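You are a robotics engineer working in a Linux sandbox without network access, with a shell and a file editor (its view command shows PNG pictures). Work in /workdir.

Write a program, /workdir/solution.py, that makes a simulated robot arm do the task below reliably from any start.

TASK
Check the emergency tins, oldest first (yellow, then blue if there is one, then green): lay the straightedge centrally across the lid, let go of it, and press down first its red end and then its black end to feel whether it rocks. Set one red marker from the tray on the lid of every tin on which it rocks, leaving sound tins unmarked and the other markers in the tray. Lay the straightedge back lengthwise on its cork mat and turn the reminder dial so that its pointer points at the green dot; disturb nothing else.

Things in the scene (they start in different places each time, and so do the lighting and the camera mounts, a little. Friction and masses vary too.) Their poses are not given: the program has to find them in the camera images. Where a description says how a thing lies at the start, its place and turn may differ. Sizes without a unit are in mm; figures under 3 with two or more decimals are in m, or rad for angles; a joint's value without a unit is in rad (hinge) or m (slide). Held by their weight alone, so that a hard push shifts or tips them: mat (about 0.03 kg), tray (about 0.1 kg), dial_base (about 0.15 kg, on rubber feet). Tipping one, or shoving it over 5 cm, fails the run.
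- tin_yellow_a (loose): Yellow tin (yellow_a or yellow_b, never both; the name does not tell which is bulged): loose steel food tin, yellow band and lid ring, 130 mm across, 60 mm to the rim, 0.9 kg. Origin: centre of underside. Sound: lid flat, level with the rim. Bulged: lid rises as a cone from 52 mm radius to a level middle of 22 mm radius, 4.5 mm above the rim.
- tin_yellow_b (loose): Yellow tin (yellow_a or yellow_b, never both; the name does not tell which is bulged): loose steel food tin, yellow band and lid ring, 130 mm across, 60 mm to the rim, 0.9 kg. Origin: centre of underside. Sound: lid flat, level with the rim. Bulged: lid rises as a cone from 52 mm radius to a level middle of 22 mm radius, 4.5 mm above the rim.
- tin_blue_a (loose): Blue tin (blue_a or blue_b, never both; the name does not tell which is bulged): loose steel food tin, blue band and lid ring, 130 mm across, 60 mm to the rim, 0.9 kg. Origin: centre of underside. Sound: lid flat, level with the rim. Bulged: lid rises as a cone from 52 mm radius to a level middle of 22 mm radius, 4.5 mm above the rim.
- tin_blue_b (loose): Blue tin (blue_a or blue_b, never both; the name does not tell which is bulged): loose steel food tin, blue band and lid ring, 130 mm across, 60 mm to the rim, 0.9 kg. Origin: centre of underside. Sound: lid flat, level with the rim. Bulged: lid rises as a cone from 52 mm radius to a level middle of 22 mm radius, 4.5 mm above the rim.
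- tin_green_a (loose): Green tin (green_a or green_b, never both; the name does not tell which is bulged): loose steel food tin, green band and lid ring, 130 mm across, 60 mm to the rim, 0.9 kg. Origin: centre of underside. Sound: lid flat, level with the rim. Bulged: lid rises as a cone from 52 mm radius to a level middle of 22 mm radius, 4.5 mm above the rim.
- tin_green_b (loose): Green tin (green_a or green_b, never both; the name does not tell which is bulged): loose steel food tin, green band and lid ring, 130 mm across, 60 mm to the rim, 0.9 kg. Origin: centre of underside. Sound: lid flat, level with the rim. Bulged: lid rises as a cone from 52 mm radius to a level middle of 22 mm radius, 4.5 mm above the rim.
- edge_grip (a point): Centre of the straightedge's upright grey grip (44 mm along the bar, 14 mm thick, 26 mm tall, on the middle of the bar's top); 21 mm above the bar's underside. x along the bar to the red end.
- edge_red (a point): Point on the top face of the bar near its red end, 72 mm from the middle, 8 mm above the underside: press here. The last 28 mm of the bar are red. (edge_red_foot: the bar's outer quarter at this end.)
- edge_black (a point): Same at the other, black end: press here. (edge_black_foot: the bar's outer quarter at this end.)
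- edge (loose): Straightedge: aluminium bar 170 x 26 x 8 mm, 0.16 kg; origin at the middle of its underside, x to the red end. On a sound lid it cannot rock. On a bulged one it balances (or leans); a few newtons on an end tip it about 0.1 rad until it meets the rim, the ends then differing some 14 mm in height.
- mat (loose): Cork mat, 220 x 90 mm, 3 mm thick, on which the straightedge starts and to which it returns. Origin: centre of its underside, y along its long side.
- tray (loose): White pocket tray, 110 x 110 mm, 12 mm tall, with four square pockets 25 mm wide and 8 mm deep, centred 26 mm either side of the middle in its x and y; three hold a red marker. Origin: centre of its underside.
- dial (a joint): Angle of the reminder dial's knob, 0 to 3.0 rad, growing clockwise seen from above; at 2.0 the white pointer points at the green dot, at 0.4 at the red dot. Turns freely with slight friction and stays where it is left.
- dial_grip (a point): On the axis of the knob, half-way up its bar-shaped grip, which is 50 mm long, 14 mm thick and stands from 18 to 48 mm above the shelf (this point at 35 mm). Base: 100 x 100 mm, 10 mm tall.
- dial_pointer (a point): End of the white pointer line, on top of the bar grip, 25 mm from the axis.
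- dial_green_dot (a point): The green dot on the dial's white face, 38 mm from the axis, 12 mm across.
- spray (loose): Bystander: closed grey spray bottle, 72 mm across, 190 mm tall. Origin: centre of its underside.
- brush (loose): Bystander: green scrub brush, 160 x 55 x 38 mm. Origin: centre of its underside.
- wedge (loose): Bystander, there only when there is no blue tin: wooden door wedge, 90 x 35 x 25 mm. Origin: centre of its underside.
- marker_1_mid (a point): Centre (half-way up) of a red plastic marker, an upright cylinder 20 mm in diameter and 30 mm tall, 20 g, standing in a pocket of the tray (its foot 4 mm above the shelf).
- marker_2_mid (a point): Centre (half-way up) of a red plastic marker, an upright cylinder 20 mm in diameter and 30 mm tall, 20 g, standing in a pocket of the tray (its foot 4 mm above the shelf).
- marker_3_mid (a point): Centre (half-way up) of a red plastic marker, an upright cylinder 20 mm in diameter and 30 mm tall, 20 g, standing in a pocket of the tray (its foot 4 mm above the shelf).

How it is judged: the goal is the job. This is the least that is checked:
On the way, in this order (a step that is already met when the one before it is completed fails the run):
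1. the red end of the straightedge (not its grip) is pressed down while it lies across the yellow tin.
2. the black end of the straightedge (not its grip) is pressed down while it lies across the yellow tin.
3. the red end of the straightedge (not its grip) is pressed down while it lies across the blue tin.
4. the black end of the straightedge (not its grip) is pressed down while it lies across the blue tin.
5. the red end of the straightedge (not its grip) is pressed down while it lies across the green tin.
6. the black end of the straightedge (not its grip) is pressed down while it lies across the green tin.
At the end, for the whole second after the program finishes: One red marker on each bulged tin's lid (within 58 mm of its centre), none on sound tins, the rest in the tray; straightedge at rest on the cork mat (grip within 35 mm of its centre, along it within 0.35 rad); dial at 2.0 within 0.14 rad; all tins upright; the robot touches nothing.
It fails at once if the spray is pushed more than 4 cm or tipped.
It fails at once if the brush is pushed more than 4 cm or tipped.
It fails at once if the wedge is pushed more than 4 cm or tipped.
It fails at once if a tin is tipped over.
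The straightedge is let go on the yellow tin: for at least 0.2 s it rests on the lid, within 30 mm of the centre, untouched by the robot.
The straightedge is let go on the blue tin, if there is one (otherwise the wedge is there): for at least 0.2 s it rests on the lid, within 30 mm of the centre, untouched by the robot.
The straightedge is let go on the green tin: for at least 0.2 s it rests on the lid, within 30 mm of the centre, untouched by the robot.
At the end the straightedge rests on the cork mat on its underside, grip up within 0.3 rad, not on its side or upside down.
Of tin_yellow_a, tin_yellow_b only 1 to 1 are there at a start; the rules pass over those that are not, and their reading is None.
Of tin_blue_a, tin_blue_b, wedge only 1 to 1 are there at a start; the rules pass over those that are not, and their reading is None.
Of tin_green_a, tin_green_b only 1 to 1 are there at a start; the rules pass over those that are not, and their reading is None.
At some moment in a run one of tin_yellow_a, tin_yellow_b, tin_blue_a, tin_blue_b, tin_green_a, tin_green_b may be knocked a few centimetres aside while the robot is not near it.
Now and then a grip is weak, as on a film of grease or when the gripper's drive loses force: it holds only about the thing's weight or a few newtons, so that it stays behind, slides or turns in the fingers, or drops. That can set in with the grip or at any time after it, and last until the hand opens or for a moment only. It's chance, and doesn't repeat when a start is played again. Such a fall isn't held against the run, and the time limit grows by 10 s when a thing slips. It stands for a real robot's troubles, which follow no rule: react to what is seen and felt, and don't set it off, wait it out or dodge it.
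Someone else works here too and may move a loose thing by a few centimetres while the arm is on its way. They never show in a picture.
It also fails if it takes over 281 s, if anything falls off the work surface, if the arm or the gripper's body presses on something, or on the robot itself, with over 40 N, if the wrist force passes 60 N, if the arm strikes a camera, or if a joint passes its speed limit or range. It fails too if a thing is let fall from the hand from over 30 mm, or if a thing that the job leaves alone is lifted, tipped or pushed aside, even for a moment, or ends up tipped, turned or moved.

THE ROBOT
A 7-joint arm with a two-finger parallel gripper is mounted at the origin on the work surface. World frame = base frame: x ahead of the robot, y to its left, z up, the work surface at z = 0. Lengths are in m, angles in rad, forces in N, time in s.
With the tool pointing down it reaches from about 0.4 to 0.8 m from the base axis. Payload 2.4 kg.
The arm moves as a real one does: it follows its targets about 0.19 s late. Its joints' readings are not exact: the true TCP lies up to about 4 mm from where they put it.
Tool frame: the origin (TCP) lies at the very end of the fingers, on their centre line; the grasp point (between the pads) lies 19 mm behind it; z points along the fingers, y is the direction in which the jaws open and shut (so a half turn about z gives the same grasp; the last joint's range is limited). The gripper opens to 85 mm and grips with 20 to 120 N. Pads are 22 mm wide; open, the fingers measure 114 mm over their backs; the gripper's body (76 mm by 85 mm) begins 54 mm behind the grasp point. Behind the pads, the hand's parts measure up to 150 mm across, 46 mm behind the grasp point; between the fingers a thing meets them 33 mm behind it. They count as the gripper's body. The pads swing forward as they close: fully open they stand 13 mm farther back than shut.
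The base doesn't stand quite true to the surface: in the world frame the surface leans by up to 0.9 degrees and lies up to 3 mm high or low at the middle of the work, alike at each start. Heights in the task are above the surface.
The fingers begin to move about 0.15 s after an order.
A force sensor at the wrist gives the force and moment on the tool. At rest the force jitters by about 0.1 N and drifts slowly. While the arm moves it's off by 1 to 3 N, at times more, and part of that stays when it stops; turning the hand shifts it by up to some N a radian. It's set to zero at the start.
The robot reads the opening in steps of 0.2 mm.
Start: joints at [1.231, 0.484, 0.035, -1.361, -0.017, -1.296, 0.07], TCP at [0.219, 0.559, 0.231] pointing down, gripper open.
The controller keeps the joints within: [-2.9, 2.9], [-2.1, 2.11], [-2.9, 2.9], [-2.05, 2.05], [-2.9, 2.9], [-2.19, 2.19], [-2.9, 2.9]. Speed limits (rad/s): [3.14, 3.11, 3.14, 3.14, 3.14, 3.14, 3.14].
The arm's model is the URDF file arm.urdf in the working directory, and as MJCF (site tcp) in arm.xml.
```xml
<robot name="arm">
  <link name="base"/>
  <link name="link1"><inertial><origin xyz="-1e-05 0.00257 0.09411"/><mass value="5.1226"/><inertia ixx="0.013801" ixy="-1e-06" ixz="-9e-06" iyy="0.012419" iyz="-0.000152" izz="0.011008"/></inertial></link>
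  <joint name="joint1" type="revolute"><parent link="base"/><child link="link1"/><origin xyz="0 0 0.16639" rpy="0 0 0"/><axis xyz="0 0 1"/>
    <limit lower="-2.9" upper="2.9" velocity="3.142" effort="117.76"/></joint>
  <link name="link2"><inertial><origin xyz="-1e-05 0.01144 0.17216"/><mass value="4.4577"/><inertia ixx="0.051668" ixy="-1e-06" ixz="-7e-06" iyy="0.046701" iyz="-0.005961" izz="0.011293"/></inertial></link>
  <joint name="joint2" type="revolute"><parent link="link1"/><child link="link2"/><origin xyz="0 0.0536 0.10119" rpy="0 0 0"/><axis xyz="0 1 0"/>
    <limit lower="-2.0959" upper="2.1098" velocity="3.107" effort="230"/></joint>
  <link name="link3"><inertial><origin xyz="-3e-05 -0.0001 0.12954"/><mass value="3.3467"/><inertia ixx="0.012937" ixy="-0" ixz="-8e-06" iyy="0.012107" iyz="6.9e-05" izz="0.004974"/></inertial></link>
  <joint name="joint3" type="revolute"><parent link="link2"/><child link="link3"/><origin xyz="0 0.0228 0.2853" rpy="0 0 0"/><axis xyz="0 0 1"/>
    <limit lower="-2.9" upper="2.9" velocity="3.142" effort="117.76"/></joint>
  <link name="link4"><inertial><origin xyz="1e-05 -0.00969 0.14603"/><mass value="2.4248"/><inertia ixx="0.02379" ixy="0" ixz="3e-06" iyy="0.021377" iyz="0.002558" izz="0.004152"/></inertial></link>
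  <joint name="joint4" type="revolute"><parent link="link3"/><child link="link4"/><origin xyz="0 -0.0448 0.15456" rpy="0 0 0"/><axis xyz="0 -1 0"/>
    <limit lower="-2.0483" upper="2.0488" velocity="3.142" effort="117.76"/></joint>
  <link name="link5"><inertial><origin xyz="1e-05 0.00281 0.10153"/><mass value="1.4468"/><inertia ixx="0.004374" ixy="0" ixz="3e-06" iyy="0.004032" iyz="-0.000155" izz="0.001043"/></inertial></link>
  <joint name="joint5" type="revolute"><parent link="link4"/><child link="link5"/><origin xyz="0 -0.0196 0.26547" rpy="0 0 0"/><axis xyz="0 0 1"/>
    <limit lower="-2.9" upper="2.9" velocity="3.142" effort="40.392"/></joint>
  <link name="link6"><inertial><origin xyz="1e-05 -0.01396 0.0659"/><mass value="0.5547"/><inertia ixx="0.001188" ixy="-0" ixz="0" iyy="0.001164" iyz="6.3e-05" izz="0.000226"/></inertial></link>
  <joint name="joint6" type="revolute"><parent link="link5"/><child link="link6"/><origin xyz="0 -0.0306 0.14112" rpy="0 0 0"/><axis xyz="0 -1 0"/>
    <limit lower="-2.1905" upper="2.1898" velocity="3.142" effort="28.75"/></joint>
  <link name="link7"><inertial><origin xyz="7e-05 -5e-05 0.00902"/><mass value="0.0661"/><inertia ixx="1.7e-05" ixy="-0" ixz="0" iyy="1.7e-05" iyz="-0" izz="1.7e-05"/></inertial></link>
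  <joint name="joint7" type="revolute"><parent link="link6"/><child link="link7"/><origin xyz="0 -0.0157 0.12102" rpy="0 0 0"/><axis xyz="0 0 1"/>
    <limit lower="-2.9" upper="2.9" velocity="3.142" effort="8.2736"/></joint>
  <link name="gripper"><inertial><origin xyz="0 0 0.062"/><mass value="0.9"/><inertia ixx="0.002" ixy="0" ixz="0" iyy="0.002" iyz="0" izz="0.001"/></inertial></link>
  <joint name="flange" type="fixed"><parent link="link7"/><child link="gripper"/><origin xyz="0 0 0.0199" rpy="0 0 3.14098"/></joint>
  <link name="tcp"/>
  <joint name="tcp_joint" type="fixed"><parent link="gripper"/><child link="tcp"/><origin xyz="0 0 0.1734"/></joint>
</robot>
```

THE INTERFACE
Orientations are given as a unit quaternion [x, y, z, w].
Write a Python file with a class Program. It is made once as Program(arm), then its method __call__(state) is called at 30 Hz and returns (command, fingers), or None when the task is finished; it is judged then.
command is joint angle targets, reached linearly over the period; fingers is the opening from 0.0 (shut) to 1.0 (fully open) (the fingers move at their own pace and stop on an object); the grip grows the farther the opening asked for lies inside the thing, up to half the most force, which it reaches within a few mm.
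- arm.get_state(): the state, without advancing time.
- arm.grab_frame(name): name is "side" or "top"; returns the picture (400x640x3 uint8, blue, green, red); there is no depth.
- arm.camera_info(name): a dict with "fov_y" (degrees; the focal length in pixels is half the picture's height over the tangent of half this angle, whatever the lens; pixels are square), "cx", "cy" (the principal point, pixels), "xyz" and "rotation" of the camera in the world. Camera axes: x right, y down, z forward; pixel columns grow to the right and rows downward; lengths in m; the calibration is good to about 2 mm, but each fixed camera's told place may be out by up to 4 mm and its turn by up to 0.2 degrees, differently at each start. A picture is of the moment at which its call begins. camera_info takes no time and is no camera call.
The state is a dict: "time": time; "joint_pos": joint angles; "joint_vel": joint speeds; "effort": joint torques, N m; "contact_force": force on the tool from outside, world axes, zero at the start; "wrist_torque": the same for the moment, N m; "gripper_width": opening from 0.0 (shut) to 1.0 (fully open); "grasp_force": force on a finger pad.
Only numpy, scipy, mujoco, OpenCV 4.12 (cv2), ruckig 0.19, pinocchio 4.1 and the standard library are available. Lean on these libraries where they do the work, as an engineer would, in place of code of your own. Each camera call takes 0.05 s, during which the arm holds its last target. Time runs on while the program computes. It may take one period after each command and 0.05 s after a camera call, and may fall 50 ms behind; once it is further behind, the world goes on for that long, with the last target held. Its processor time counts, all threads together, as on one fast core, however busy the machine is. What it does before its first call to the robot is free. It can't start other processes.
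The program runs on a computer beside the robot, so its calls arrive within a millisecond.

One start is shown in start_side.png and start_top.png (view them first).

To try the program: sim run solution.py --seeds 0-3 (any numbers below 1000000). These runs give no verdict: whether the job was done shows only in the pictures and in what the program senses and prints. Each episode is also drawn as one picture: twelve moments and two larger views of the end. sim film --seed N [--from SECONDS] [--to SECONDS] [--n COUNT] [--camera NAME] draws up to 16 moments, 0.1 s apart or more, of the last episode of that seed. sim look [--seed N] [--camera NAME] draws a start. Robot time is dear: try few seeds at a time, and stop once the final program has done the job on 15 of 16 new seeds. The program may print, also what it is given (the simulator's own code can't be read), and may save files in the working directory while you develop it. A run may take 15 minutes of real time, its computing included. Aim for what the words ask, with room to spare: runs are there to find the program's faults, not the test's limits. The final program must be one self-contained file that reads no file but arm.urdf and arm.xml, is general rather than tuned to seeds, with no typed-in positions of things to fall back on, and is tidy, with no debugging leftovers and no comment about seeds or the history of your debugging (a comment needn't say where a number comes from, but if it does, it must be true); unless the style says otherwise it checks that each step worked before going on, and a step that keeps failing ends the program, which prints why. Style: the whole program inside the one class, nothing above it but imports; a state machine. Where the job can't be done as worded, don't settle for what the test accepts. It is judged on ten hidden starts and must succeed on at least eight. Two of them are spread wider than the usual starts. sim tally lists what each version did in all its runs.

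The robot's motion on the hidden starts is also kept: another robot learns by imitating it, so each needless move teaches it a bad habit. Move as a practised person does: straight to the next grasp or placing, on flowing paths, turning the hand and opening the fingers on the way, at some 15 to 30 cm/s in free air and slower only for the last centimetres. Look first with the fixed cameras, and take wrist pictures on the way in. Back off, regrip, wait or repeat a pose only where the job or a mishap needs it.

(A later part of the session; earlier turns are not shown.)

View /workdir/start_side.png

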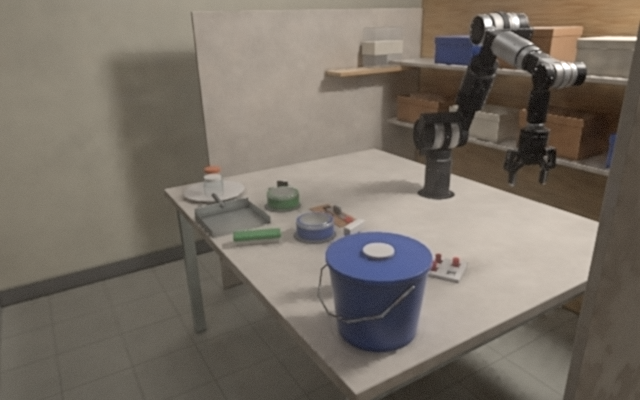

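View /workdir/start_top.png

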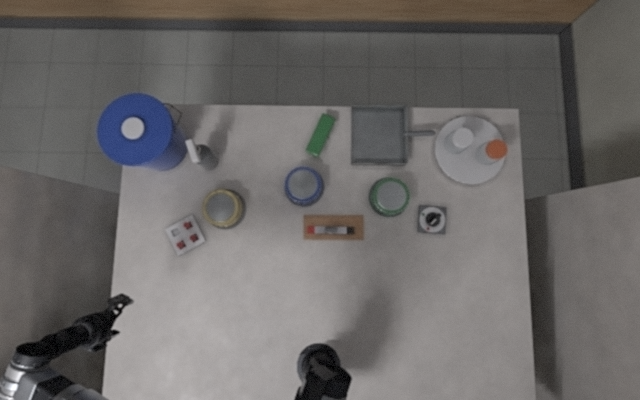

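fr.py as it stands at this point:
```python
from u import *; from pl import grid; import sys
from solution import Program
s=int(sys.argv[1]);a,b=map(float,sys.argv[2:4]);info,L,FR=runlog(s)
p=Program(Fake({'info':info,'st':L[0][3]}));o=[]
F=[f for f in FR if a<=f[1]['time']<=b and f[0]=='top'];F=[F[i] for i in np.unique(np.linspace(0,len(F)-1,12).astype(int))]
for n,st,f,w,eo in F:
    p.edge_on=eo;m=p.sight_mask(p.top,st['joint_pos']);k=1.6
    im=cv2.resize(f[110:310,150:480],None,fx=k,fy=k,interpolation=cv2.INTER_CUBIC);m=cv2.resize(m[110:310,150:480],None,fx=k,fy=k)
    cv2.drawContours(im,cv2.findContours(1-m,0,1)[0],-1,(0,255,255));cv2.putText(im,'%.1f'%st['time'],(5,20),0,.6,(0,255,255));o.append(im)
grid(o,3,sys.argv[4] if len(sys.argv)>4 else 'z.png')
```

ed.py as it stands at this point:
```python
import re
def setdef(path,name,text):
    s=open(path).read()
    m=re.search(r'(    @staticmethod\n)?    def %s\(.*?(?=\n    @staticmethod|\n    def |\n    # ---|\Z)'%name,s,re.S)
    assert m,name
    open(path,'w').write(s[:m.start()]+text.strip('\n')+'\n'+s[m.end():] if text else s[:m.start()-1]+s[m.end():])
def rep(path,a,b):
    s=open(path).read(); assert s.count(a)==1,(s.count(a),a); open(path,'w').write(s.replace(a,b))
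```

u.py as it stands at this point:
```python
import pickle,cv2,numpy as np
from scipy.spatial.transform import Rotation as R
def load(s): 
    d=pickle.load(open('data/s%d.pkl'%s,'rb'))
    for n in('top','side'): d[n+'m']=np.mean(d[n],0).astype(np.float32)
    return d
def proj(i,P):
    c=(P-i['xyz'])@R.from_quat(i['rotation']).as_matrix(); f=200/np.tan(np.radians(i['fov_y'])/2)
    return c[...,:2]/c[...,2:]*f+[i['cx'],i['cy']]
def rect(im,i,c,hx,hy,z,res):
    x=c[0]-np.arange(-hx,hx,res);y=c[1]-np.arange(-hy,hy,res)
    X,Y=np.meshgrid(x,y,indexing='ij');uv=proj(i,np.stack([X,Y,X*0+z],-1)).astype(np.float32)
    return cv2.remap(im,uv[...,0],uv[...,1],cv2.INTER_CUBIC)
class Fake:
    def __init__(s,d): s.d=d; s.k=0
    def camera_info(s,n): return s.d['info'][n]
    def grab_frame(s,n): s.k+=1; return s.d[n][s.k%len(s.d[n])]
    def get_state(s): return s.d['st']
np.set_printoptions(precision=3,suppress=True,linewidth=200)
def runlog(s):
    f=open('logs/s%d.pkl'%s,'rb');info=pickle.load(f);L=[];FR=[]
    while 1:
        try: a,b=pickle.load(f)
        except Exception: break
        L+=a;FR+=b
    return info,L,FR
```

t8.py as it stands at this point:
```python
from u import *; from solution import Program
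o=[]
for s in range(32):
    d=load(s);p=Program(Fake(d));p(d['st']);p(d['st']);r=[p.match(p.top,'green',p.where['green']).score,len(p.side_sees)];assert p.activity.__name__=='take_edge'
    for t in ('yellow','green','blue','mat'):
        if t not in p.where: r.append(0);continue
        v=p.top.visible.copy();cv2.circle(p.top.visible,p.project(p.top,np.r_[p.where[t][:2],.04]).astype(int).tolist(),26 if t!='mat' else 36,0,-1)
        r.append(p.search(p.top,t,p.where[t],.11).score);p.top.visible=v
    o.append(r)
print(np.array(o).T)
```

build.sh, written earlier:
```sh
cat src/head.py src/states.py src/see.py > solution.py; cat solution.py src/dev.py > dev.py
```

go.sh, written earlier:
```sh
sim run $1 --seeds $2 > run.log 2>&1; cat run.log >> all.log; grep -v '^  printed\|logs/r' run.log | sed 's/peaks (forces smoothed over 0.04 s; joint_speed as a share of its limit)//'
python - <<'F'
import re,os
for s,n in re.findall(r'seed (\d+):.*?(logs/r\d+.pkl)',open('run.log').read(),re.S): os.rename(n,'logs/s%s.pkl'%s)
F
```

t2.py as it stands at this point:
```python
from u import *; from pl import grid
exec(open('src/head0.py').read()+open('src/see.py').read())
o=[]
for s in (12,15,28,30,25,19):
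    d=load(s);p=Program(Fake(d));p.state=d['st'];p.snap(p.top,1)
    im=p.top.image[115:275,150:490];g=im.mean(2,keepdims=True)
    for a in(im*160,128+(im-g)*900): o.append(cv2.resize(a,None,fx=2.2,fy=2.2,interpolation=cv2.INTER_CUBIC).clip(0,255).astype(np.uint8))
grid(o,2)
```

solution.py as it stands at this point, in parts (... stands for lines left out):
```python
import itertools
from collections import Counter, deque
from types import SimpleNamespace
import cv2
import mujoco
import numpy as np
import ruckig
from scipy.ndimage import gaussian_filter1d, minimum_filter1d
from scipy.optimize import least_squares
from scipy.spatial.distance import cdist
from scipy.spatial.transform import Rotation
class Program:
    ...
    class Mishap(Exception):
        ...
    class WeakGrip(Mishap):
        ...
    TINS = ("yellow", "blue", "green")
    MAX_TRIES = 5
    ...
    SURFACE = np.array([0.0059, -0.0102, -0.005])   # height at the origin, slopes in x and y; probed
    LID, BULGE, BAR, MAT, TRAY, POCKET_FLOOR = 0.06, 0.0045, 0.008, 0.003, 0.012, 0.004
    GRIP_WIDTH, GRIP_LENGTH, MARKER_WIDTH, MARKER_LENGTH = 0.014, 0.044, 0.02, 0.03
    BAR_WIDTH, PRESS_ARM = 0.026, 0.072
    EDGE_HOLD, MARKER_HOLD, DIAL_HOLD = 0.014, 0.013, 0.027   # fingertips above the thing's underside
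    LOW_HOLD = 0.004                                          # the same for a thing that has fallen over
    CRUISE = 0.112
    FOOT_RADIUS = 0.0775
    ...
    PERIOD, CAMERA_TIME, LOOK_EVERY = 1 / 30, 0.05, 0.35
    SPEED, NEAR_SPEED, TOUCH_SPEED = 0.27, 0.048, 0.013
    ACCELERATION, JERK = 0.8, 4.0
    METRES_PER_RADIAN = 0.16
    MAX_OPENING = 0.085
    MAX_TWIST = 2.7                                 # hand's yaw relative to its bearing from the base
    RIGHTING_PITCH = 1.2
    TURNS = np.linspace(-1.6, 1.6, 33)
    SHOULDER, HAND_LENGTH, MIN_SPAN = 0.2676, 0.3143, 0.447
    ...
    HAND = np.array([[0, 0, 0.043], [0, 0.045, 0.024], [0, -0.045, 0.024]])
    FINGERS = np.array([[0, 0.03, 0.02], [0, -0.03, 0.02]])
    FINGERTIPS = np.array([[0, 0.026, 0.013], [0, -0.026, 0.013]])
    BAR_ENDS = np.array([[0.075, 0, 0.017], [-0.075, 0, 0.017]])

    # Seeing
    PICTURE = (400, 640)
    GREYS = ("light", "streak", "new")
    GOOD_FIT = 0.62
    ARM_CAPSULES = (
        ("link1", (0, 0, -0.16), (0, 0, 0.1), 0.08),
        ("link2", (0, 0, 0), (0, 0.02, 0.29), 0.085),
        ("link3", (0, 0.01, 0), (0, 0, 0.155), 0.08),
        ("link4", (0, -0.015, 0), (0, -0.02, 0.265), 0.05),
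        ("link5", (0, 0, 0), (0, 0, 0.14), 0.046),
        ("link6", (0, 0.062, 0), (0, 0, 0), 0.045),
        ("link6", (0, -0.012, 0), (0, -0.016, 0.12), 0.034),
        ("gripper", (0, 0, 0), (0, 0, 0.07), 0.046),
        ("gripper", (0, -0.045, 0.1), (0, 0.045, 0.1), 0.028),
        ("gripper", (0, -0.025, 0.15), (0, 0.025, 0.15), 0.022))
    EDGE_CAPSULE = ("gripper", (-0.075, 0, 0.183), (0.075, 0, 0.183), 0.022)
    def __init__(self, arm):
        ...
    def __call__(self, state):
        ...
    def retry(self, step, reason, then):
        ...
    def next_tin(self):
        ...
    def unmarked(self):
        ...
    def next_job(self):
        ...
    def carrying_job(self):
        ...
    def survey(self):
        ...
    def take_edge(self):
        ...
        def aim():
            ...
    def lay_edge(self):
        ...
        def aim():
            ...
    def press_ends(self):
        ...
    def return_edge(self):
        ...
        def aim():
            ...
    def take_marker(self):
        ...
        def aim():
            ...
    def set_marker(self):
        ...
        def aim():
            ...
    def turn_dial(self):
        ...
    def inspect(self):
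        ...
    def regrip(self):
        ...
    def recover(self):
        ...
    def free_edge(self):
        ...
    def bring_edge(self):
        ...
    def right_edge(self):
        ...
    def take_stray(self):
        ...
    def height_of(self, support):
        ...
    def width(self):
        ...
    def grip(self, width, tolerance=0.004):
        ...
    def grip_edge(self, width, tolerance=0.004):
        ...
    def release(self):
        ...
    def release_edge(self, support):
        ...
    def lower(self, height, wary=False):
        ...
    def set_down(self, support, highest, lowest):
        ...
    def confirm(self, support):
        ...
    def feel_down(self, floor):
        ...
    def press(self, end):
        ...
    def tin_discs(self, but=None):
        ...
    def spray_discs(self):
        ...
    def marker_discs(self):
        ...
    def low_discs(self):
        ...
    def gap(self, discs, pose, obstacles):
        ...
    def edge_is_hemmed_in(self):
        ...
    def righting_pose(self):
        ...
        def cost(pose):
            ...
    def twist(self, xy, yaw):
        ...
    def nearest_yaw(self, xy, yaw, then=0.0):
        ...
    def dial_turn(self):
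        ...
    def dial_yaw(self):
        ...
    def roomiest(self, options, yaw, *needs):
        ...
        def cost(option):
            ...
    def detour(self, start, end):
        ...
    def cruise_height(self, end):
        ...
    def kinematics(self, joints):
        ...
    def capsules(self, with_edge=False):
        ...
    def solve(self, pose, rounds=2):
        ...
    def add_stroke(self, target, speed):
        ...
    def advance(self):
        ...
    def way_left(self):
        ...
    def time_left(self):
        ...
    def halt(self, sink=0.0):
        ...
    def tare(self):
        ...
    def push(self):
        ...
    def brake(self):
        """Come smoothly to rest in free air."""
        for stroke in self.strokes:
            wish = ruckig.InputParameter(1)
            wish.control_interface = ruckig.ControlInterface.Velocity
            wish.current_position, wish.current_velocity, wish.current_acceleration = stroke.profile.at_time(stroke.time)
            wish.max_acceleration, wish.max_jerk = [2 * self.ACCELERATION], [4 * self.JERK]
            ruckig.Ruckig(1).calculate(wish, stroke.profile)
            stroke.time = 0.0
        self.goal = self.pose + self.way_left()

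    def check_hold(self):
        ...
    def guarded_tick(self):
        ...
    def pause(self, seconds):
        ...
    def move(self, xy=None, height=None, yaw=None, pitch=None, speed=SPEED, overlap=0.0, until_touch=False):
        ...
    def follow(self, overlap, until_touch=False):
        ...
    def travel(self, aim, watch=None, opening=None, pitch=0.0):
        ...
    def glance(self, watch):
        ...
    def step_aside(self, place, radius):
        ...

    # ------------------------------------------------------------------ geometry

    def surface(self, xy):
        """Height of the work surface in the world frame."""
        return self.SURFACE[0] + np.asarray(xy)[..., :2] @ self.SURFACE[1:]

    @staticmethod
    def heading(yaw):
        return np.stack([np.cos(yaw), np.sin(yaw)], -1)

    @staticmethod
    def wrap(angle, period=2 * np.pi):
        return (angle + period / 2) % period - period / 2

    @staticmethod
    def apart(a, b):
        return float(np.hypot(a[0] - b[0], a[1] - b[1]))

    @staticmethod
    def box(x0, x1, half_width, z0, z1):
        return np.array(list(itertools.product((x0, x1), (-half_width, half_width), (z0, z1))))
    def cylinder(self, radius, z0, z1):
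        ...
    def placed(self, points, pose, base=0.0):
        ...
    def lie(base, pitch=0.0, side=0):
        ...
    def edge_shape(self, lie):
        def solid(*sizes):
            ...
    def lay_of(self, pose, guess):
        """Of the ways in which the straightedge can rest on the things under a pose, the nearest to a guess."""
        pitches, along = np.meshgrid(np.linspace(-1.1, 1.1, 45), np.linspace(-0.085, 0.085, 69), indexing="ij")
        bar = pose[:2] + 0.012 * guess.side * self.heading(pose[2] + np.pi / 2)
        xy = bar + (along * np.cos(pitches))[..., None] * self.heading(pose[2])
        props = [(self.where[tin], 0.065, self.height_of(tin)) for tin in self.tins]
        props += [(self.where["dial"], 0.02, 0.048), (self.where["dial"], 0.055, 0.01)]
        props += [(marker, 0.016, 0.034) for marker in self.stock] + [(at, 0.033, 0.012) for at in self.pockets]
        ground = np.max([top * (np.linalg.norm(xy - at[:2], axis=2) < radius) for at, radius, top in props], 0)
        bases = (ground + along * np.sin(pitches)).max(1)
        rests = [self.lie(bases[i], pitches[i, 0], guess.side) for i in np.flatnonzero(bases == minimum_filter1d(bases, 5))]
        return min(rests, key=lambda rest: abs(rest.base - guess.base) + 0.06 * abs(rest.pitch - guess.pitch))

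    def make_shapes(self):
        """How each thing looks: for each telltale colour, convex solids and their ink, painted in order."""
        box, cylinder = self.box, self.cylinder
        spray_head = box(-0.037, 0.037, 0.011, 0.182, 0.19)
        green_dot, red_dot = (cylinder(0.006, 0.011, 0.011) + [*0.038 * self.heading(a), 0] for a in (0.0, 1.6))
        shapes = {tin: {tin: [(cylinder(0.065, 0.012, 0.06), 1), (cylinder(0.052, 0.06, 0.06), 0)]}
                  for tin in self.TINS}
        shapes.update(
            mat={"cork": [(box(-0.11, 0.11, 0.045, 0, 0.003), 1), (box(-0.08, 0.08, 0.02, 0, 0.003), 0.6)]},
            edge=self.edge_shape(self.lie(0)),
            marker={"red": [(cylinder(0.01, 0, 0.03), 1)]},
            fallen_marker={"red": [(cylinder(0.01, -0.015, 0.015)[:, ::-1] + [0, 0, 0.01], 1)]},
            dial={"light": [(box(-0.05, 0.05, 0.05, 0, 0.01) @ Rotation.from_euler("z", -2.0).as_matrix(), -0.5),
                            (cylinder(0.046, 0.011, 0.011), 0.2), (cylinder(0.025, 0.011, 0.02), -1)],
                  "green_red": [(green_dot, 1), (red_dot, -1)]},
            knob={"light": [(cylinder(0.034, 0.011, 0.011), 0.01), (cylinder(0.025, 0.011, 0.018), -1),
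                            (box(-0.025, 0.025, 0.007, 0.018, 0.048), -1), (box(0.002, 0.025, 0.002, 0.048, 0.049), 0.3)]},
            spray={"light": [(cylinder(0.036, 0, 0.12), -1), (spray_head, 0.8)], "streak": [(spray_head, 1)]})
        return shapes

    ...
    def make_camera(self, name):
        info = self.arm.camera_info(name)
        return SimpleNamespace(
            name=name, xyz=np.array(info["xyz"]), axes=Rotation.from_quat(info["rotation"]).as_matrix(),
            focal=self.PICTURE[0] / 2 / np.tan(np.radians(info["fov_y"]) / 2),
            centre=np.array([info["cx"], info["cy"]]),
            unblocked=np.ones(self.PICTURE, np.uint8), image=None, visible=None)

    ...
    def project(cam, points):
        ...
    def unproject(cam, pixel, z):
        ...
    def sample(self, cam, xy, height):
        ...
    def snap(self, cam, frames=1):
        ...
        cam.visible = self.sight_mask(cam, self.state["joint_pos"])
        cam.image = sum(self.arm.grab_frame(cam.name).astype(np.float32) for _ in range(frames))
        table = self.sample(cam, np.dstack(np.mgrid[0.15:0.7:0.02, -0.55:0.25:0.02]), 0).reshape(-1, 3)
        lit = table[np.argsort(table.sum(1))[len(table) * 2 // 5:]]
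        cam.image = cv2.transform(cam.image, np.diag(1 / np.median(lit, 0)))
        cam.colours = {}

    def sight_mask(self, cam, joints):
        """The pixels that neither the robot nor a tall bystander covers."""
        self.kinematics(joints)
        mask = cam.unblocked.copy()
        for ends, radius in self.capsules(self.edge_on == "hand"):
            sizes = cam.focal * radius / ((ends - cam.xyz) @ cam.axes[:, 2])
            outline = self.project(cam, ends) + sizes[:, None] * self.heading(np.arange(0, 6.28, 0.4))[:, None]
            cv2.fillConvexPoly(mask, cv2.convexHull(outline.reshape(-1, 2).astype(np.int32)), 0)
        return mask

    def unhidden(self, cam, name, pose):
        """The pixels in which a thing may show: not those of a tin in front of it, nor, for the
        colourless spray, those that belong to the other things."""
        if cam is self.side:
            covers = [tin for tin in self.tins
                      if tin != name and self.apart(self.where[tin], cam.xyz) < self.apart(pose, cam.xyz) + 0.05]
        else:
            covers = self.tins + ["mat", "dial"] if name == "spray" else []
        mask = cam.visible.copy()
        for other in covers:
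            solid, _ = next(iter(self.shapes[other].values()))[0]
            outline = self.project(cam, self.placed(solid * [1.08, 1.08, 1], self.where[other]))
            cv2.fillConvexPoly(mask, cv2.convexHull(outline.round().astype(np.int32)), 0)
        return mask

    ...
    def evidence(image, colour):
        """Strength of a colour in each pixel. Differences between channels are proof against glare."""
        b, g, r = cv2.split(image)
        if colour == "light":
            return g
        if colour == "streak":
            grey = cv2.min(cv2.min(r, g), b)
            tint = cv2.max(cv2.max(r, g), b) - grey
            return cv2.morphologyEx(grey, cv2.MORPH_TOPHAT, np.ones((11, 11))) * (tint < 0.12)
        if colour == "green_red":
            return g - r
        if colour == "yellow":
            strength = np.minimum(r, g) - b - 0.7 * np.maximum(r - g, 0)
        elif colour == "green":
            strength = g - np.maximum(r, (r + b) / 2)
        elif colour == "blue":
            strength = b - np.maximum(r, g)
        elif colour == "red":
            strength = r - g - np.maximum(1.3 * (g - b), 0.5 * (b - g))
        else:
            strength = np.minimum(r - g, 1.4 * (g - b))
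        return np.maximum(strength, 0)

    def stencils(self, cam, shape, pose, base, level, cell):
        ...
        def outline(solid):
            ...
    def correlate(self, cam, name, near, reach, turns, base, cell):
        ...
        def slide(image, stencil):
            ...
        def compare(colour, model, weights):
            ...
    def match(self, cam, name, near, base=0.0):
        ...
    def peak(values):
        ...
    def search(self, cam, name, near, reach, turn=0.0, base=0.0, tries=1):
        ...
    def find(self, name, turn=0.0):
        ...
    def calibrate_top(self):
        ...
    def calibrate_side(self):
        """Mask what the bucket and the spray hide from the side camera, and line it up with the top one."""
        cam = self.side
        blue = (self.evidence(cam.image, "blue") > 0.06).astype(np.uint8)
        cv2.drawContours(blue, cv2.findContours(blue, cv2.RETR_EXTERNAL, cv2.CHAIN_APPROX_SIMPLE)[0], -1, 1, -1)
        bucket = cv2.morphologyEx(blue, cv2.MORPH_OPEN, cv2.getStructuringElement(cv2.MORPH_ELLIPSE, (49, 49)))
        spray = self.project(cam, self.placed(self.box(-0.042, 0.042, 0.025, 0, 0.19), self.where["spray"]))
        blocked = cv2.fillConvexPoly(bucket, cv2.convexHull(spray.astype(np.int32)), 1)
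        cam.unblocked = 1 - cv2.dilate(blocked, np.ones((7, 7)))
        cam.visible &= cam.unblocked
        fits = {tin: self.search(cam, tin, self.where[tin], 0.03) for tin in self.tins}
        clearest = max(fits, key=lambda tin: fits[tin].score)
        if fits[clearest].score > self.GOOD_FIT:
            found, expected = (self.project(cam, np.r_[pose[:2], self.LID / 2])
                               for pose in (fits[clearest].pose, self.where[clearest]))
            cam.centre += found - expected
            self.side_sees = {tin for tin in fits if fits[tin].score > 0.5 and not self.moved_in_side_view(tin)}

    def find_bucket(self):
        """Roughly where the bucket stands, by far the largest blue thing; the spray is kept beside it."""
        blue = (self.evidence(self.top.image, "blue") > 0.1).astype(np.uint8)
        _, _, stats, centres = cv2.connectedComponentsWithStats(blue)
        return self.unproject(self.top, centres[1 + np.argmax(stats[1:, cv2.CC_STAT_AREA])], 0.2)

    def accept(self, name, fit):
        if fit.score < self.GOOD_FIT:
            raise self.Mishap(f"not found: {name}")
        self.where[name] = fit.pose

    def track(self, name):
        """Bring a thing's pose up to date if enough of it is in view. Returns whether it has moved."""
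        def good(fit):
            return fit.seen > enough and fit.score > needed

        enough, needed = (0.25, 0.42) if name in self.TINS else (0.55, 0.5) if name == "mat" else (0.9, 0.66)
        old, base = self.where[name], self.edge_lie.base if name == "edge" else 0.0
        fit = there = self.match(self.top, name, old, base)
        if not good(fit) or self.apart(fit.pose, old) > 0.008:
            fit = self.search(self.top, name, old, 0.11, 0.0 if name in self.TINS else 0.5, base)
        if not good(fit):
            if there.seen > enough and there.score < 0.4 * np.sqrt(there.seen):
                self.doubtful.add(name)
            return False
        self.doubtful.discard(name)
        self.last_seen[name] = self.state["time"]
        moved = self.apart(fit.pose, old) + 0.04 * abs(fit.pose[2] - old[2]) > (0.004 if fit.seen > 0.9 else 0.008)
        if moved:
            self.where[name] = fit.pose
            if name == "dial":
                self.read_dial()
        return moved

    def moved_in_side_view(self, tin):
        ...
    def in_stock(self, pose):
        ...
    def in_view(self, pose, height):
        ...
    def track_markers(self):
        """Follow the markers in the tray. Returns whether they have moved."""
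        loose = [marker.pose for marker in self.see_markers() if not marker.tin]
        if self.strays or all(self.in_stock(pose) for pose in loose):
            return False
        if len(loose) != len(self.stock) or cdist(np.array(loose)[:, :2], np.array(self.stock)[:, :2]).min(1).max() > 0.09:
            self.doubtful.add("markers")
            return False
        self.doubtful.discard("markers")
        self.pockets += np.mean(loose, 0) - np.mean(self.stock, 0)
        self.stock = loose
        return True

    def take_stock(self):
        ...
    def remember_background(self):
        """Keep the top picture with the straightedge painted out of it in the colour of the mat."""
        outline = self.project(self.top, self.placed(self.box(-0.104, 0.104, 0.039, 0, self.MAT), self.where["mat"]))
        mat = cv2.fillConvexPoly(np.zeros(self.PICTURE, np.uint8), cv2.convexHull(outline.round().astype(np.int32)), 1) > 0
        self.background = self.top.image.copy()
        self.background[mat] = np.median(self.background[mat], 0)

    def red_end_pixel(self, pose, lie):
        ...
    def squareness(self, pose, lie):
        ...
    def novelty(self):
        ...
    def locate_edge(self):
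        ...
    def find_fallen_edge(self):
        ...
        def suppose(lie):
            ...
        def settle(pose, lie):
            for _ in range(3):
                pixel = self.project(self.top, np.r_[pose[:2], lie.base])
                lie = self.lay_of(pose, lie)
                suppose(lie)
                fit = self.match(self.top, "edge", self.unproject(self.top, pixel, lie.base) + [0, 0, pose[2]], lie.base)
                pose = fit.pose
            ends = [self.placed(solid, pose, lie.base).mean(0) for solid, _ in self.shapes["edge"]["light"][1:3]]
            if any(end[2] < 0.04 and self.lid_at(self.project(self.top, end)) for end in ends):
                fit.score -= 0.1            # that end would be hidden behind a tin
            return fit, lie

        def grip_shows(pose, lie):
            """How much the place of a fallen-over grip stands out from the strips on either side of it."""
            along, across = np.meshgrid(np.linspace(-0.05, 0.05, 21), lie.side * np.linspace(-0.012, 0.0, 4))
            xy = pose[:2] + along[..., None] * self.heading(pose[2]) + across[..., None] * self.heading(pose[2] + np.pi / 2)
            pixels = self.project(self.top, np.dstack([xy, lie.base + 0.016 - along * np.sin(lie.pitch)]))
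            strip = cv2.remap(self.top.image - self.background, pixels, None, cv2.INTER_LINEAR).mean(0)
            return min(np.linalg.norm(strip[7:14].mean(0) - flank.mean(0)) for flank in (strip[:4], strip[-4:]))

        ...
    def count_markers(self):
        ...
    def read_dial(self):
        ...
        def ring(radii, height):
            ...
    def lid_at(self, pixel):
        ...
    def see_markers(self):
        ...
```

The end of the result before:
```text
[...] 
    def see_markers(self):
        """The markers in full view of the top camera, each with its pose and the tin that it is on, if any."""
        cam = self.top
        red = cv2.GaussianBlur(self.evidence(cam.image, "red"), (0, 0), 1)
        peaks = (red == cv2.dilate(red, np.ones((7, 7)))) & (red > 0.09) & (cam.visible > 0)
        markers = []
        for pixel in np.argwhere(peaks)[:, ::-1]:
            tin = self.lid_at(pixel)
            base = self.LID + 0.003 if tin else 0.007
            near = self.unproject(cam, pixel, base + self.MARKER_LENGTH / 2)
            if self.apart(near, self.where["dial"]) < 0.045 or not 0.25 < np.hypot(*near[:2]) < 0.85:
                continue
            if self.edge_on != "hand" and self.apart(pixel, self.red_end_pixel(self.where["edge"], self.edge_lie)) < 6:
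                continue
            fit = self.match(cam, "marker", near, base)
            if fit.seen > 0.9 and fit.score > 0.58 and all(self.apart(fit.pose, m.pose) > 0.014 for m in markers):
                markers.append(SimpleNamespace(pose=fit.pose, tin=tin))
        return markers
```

```bash
cd /workdir; python fr.py 8 0 52
```

View /workdir/z.png

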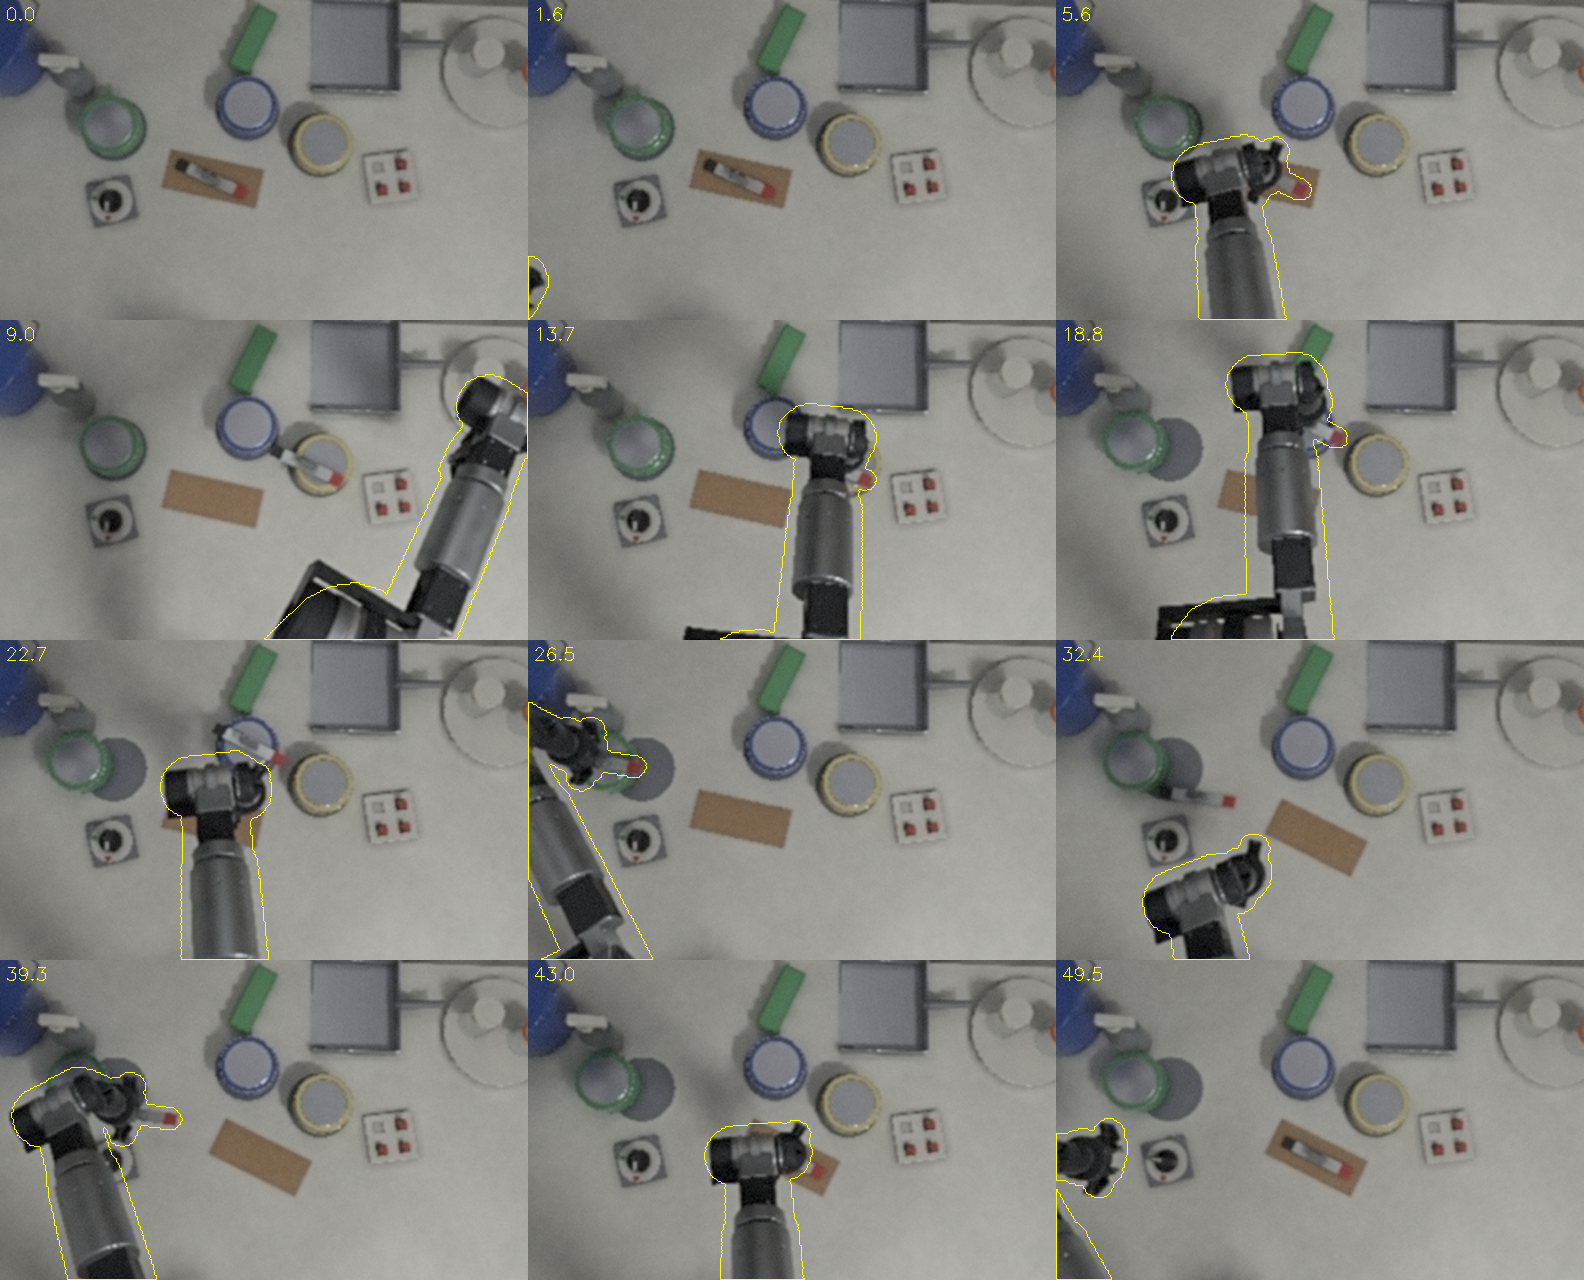

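```bash
cd /workdir; python - <<'E'
from ed import *
H,S,P='src/head.py','src/states.py','src/see.py'
rep(S,'''            wish.current_position, wish.current_velocity, wish.current_acceleration = stroke.profile.at_time(stroke.time)''','''            now = stroke.profile.at_time(stroke.time)
            wish.current_position, wish.current_velocity, wish.current_acceleration = now''')
rep(P,'''        rests = [self.lie(bases[i], pitches[i, 0], guess.side) for i in np.flatnonzero(bases == minimum_filter1d(bases, 5))]''','''        stable = np.flatnonzero(bases == minimum_filter1d(bases, 5))
        rests = [self.lie(bases[i], pitches[i, 0], guess.side) for i in stable]''')
rep(P,'0.048), -1), (box(0.002','0.048), -1),\n                            (box(0.002')
rep(P,'''cdist(np.array(loose)[:, :2], np.array(self.stock)[:, :2]).min(1).max() > 0.09''','cdist(loose, self.stock).min(1).max() > 0.09')
rep(P,'''        outline = self.project(self.top, self.placed(self.box(-0.104, 0.104, 0.039, 0, self.MAT), self.where["mat"]))
        mat = cv2.fillConvexPoly(np.zeros(self.PICTURE, np.uint8), cv2.convexHull(outline.round().astype(np.int32)), 1) > 0
''','''        cork = self.placed(self.box(-0.104, 0.104, 0.039, 0, self.MAT), self.where["mat"])
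        mat = self.blot(np.ones(self.PICTURE, np.uint8), self.project(self.top, cork)) == 0
''')
rep(P,'cv2.fillConvexPoly(mask, cv2.convexHull(outline.reshape(-1, 2).astype(np.int32)), 0)','self.blot(mask, outline)')
rep(P,'''            outline = self.project(cam, self.placed(solid * [1.08, 1.08, 1], self.where[other]))
            cv2.fillConvexPoly(mask, cv2.convexHull(outline.round().astype(np.int32)), 0)''','''            self.blot(mask, self.project(cam, self.placed(solid * [1.08, 1.08, 1], self.where[other])))''')
rep(P,'''        blocked = cv2.fillConvexPoly(bucket, cv2.convexHull(spray.astype(np.int32)), 1)
        cam.unblocked = 1 - cv2.dilate(blocked, np.ones((7, 7)))''','''        cam.unblocked = cv2.erode(self.blot(1 - bucket, spray), np.ones((7, 7)))''')
rep(P,'''    def sight_mask''','''    @staticmethod
    def blot(mask, pixels):
        """Clear the convex hull of some pixels in a mask."""
        return cv2.fillConvexPoly(mask, cv2.convexHull(pixels.reshape(-1, 2).round().astype(np.int32)), 0)

    def sight_mask''')
rep(P,'''                fit = self.match(self.top, "edge", self.unproject(self.top, pixel, lie.base) + [0, 0, pose[2]], lie.base)''','''                near = self.unproject(self.top, pixel, lie.base) + [0, 0, pose[2]]
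                fit = self.match(self.top, "edge", near, lie.base)''')
rep(P,'''            xy = pose[:2] + along[..., None] * self.heading(pose[2]) + across[..., None] * self.heading(pose[2] + np.pi / 2)
            pixels = self.project(self.top, np.dstack([xy, lie.base + 0.016 - along * np.sin(lie.pitch)]))''','''            points = np.dstack([along, across, 0.016 - along * np.sin(lie.pitch)])
            pixels = self.project(self.top, self.placed(points, pose, lie.base))''')
rep(P,'''        else:
            strength = np.minimum(r - g''','''        else:                               # cork
            strength = np.minimum(r - g''')
rep(P,'image=None, visible=None)','image=None, visible=None, colours={})')
rep(P,'    def accept(','    # ------------------------------------------------------------- keeping track\n\n    def accept(')
rep(P,'        def good(fit):\n            return fit.seen > enough and fit.score > needed\n\n        enough, needed = (0.25, 0.42) if name in self.TINS else (0.55, 0.5) if name == "mat" else (0.9, 0.66)\n','        enough, needed = self.TRACKING[name]\n\n        def good(fit):\n            return fit.seen > enough and fit.score > needed\n\n')
rep(H,'    ARM_CAPSULES = (','''    TRACKING = {"mat": (0.55, 0.5), "edge": (0.9, 0.66), "dial": (0.9, 0.66),
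                **dict.fromkeys(TINS, (0.25, 0.42))}      # least share in view, least score
    ARM_CAPSULES = (''')
E
sh build.sh; awk 'length>120' solution.py; cat > t8.py <<'E'
from u import *; from solution import Program
o=[]
for s in range(32):
    d=load(s);p=Program(Fake(d));p(d['st']);p(d['st']);assert p.activity.__name__=='take_edge'
    red=cv2.GaussianBlur(p.evidence(p.top.image,'red'),(0,0),1);a=[];b=[(0,0)]
    for px in np.argwhere((red==cv2.dilate(red,np.ones((7,7))))&(red>.04))[:,::-1]:
        n=p.unproject(p.top,px,.022)
        if not .25<np.hypot(*n[:2])<.85 or p.apart(n,p.where['edge'])<.09 or p.apart(n,p.where['dial'])<.045: continue
        (a if min(p.apart(n,m) for m in p.stock)<.01 else b).append((red[px[1],px[0]],p.match(p.top,'marker',n,.007).score))
    o.append([*np.min(a,0),*max(b),len(p.tins)])
print(np.array(o).T.round(2))
E
python t8.py; sed -i 's/^sim run $1 --seeds $2/sim run $1 --seeds $2/' go.sh; sh go.sh dev.py 13,14,18,19,29,30,31,32 | grep -v 'edge mat\|drawn' | cut -c1-170
```

```text
[[0.27 0.25 0.19 0.25 0.21 0.2  0.23 0.28 0.24 0.16 0.21 0.21 0.2  0.23 0.27 0.19 0.2  0.2  0.16 0.17 0.14 0.23 0.24 0.24 0.19 0.19 0.17 0.26 0.27 0.29 0.18 0.27]
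 [0.96 0.96 0.95 0.96 0.96 0.95 0.94 0.96 0.95 0.95 0.96 0.95 0.95 0.96 0.96 0.95 0.95 0.96 0.95 0.95 0.93 0.95 0.96 0.95 0.96 0.93 0.94 0.96 0.96 0.96 0.94 0.96]
 [0.   0.   0.   0.   0.   0.   0.   0.   0.   0.   0.05 0.   0.05 0.   0.   0.   0.05 0.   0.   0.   0.06 0.07 0.08 0.   0.   0.   0.   0.   0.06 0.   0.   0.  ]
 [0.   0.   0.   0.   0.   0.   0.   0.   0.   0.   0.47 0.   0.27 0.   0.   0.   0.46 0.   0.   0.   0.52 0.54 0.58 0.   0.   0.   0.   0.   0.47 0.   0.   0.  ]
 [3.   3.   3.   3.   2.   3.   2.   3.   3.   3.   2.   3.   3.   2.   2.   2.   2.   3.   3.   3.   2.   2.   2.   3.   2.   2.   3.   3.   2.   3.   3.   3.  ]]
seed 13: ran (55.34 s, 0.66 s of it while the program computed)
  : {'wrist_N': 22.38, 'joint_speed': 0.42}; upsets: ['tin_yellow_b knocked at 50.0 s']
      rel yellow 8.6 s z 79.0
    The yellow tin is bulged (rocking resistance [1.24 0.91] N).
      rel green 20.8 s z 79.1
    The green tin is bulged (rocking resistance [1.17 1.36] N).
      rel mat 32.0 s z 17.6
      53.9 moved yellow [0.012 0.075 0.   ]
      53.9 moved dial [-0.003 -0.001 -0.051]
    Done. Marked: green, yellow.
    END dial err 0.049 edge-mat 1.5 mm -0.01 (score 0.87) edge-hand [0.6 0.4] herr -0.4 [('yellow', 16), ('green', 3), '-']
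seed 14: ran (49.44 s, 0.57 s of it while the program computed)
  : {'wrist_N': 19.4, 'joint_speed': 0.42}
      rel yellow 8.0 s z 79.0
    The yellow tin is bulged (rocking resistance [1.3  2.26] N).
      rel green 20.7 s z 74.5
    The green tin is sound (rocking resistance [0.33 0.23] N).
      rel mat 32.5 s z 17.6
      47.9 moved dial [ 0.003  0.001 -0.031]
    Done. Marked: yellow.
    END dial err 0.038 edge-mat 1.6 mm -0.01 (score 0.82) edge-hand [ 0.8 -1.3] herr -0.1 [('yellow', 3), '-', '-']
seed 18: ran (58.29 s, 0.46 s of it while the program computed)
  : {'wrist_N': 22.09, 'joint_speed': 0.42}; upsets: ['tin_blue_b knocked at 8.0 s']
      rel yellow 8.2 s z 78.9
      11.7 moved blue [-0.024 -0.036  0.   ]
    The yellow tin is bulged (rocking resistance [1.79 1.27] N).
      rel blue 19.4 s z 75.0
    The blue tin is sound (rocking resistance [0.09 0.33] N).
      rel green 30.3 s z 74.6
    The green tin is sound (rocking resistance [-0.28  0.03] N).
      rel mat 41.5 s z 17.9
    Done. Marked: yellow.
    END dial err -0.012 edge-mat 2.0 mm 0.01 (score 0.75) edge-hand [ 1.1 -1.2] herr -0.1 [('yellow', 3), '-', '-']
seed 19: ran (69.75 s, 0.57 s of it while the program computed)
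  : {'wrist_N': 23.41, 'joint_speed': 0.47}; upsets: ['tin_green_b knocked at 12.7 s']
      rel yellow 8.4 s z 74.5
    The yellow tin is sound (rocking resistance [ 0.34 -0.15] N).
      15.2 moved green [-0.03  -0.015  0.   ]
    16.9 s, lift: the grip gave way.
      rel blue 21.2 s z 79.1
    The blue tin is bulged (rocking resistance [1.14 1.26] N).
      rel green 32.3 s z 79.1
    The green tin is bulged (rocking resistance [0.86 1.34] N).
      rel mat 43.4 s z 17.6
    Done. Marked: blue, green.
    END dial err 0.000 edge-mat 2.5 mm -0.00 (score 0.82) edge-hand [-0.8 -1.5] herr -0.3 [('green', 2), ('blue', 2), '-']
seed 29: ran (59.85 s, 0.6 s of it while the program computed)
  : {'wrist_N': 17.35, 'joint_speed': 0.42}; upsets: ['tin_blue_b knocked at 29.5 s']
      rel yellow 8.4 s z 75.0
    The yellow tin is sound (rocking resistance [-0.09 -0.09] N).
      rel blue 19.9 s z 74.5
    The blue tin is sound (rocking resistance [0.31 0.03] N).
      29.9 moved blue [-0.002 -0.033  0.   ]
      rel green 30.9 s z 79.2
    The green tin is bulged (rocking resistance [1.63 2.42] N).
      rel mat 42.6 s z 18.6
      58.4 moved dial [-0.005 -0.002 -0.033]
    Done. Marked: green.
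    END dial err 0.030 edge-mat 0.8 mm 0.00 (score 0.85) edge-hand [-0.2  1.4] herr -0.3 [('green', 1), '-', '-']
seed 30: ran (74.63 s, 0.45 s of it while the program computed)
  : {'wrist_N': 16.19, 'joint_speed': 0.42}
      rel yellow 7.8 s z 79.0
    The yellow tin is bulged (rocking resistance [1.61 1.16] N).
      rel blue 18.6 s z 79.3
    The blue tin is bulged (rocking resistance [1.83 1.77] N).
      rel green 30.3 s z 79.0
    The green tin is bulged (rocking resistance [1.84 1.89] N).
      rel mat 41.6 s z 17.5
      73.2 moved dial [-0.004 -0.002 -0.024]
    Done. Marked: blue, green, yellow.
    END dial err 0.032 edge-mat 0.8 mm 0.01 (score 0.84) edge-hand [0.  1.6] herr -0.5 [('yellow', 2), ('blue', 2), ('green', 1)]
seed 31: ran (66.02 s, 0.57 s of it while the program computed)
  : {'wrist_N': 17.19, 'joint_speed': 0.5}; upsets: ['tin_green_b knocked at 40.0 s']
      rel yellow 7.5 s z 79.0
    The yellow tin is bulged (rocking resistance [1.04 1.64] N).
      rel blue 19.8 s z 74.6
    The blue tin is sound (rocking resistance [ 0.2  -0.34] N).
      rel green 30.5 s z 79.1
    The green tin is bulged (rocking resistance [1.96 0.8 ] N).
      40.7 moved green [ 0.038 -0.     0.   ]
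      rel mat 41.6 s z 17.9
    Done. Marked: green, yellow.
    END dial err 0.011 edge-mat 3.9 mm -0.01 (score 0.79) edge-hand [-1.5  2.4] herr -0.4 [('green', 4), ('yellow', 3), '-']
seed 32: ran (60.2 s, 0.6 s of it while the program computed)
  : {'wrist_N': 21.46, 'joint_speed': 0.42}; upsets: ['tin_green_a knocked at 23.8 s']
      rel yellow 8.0 s z 74.5
    The yellow tin is sound (rocking resistance [-0.08 -0.04] N).
    16.5 s, lift: the grip gave way.
      rel blue 19.5 s z 79.1
    The blue tin is bulged (rocking resistance [1.3 0.9] N).
      26.3 moved green [-0.036  0.015  0.   ]
      rel green 31.9 s z 74.6
    The green tin is sound (rocking resistance [-0.36 -0.09] N).
      rel mat 43.7 s z 17.6
    Done. Marked: blue.
    END dial err 0.007 edge-mat 2.6 mm 0.01 (score 0.87) edge-hand [1.3 0.4] herr -0.2 [('blue', 5), '-', '-']
8 run
```

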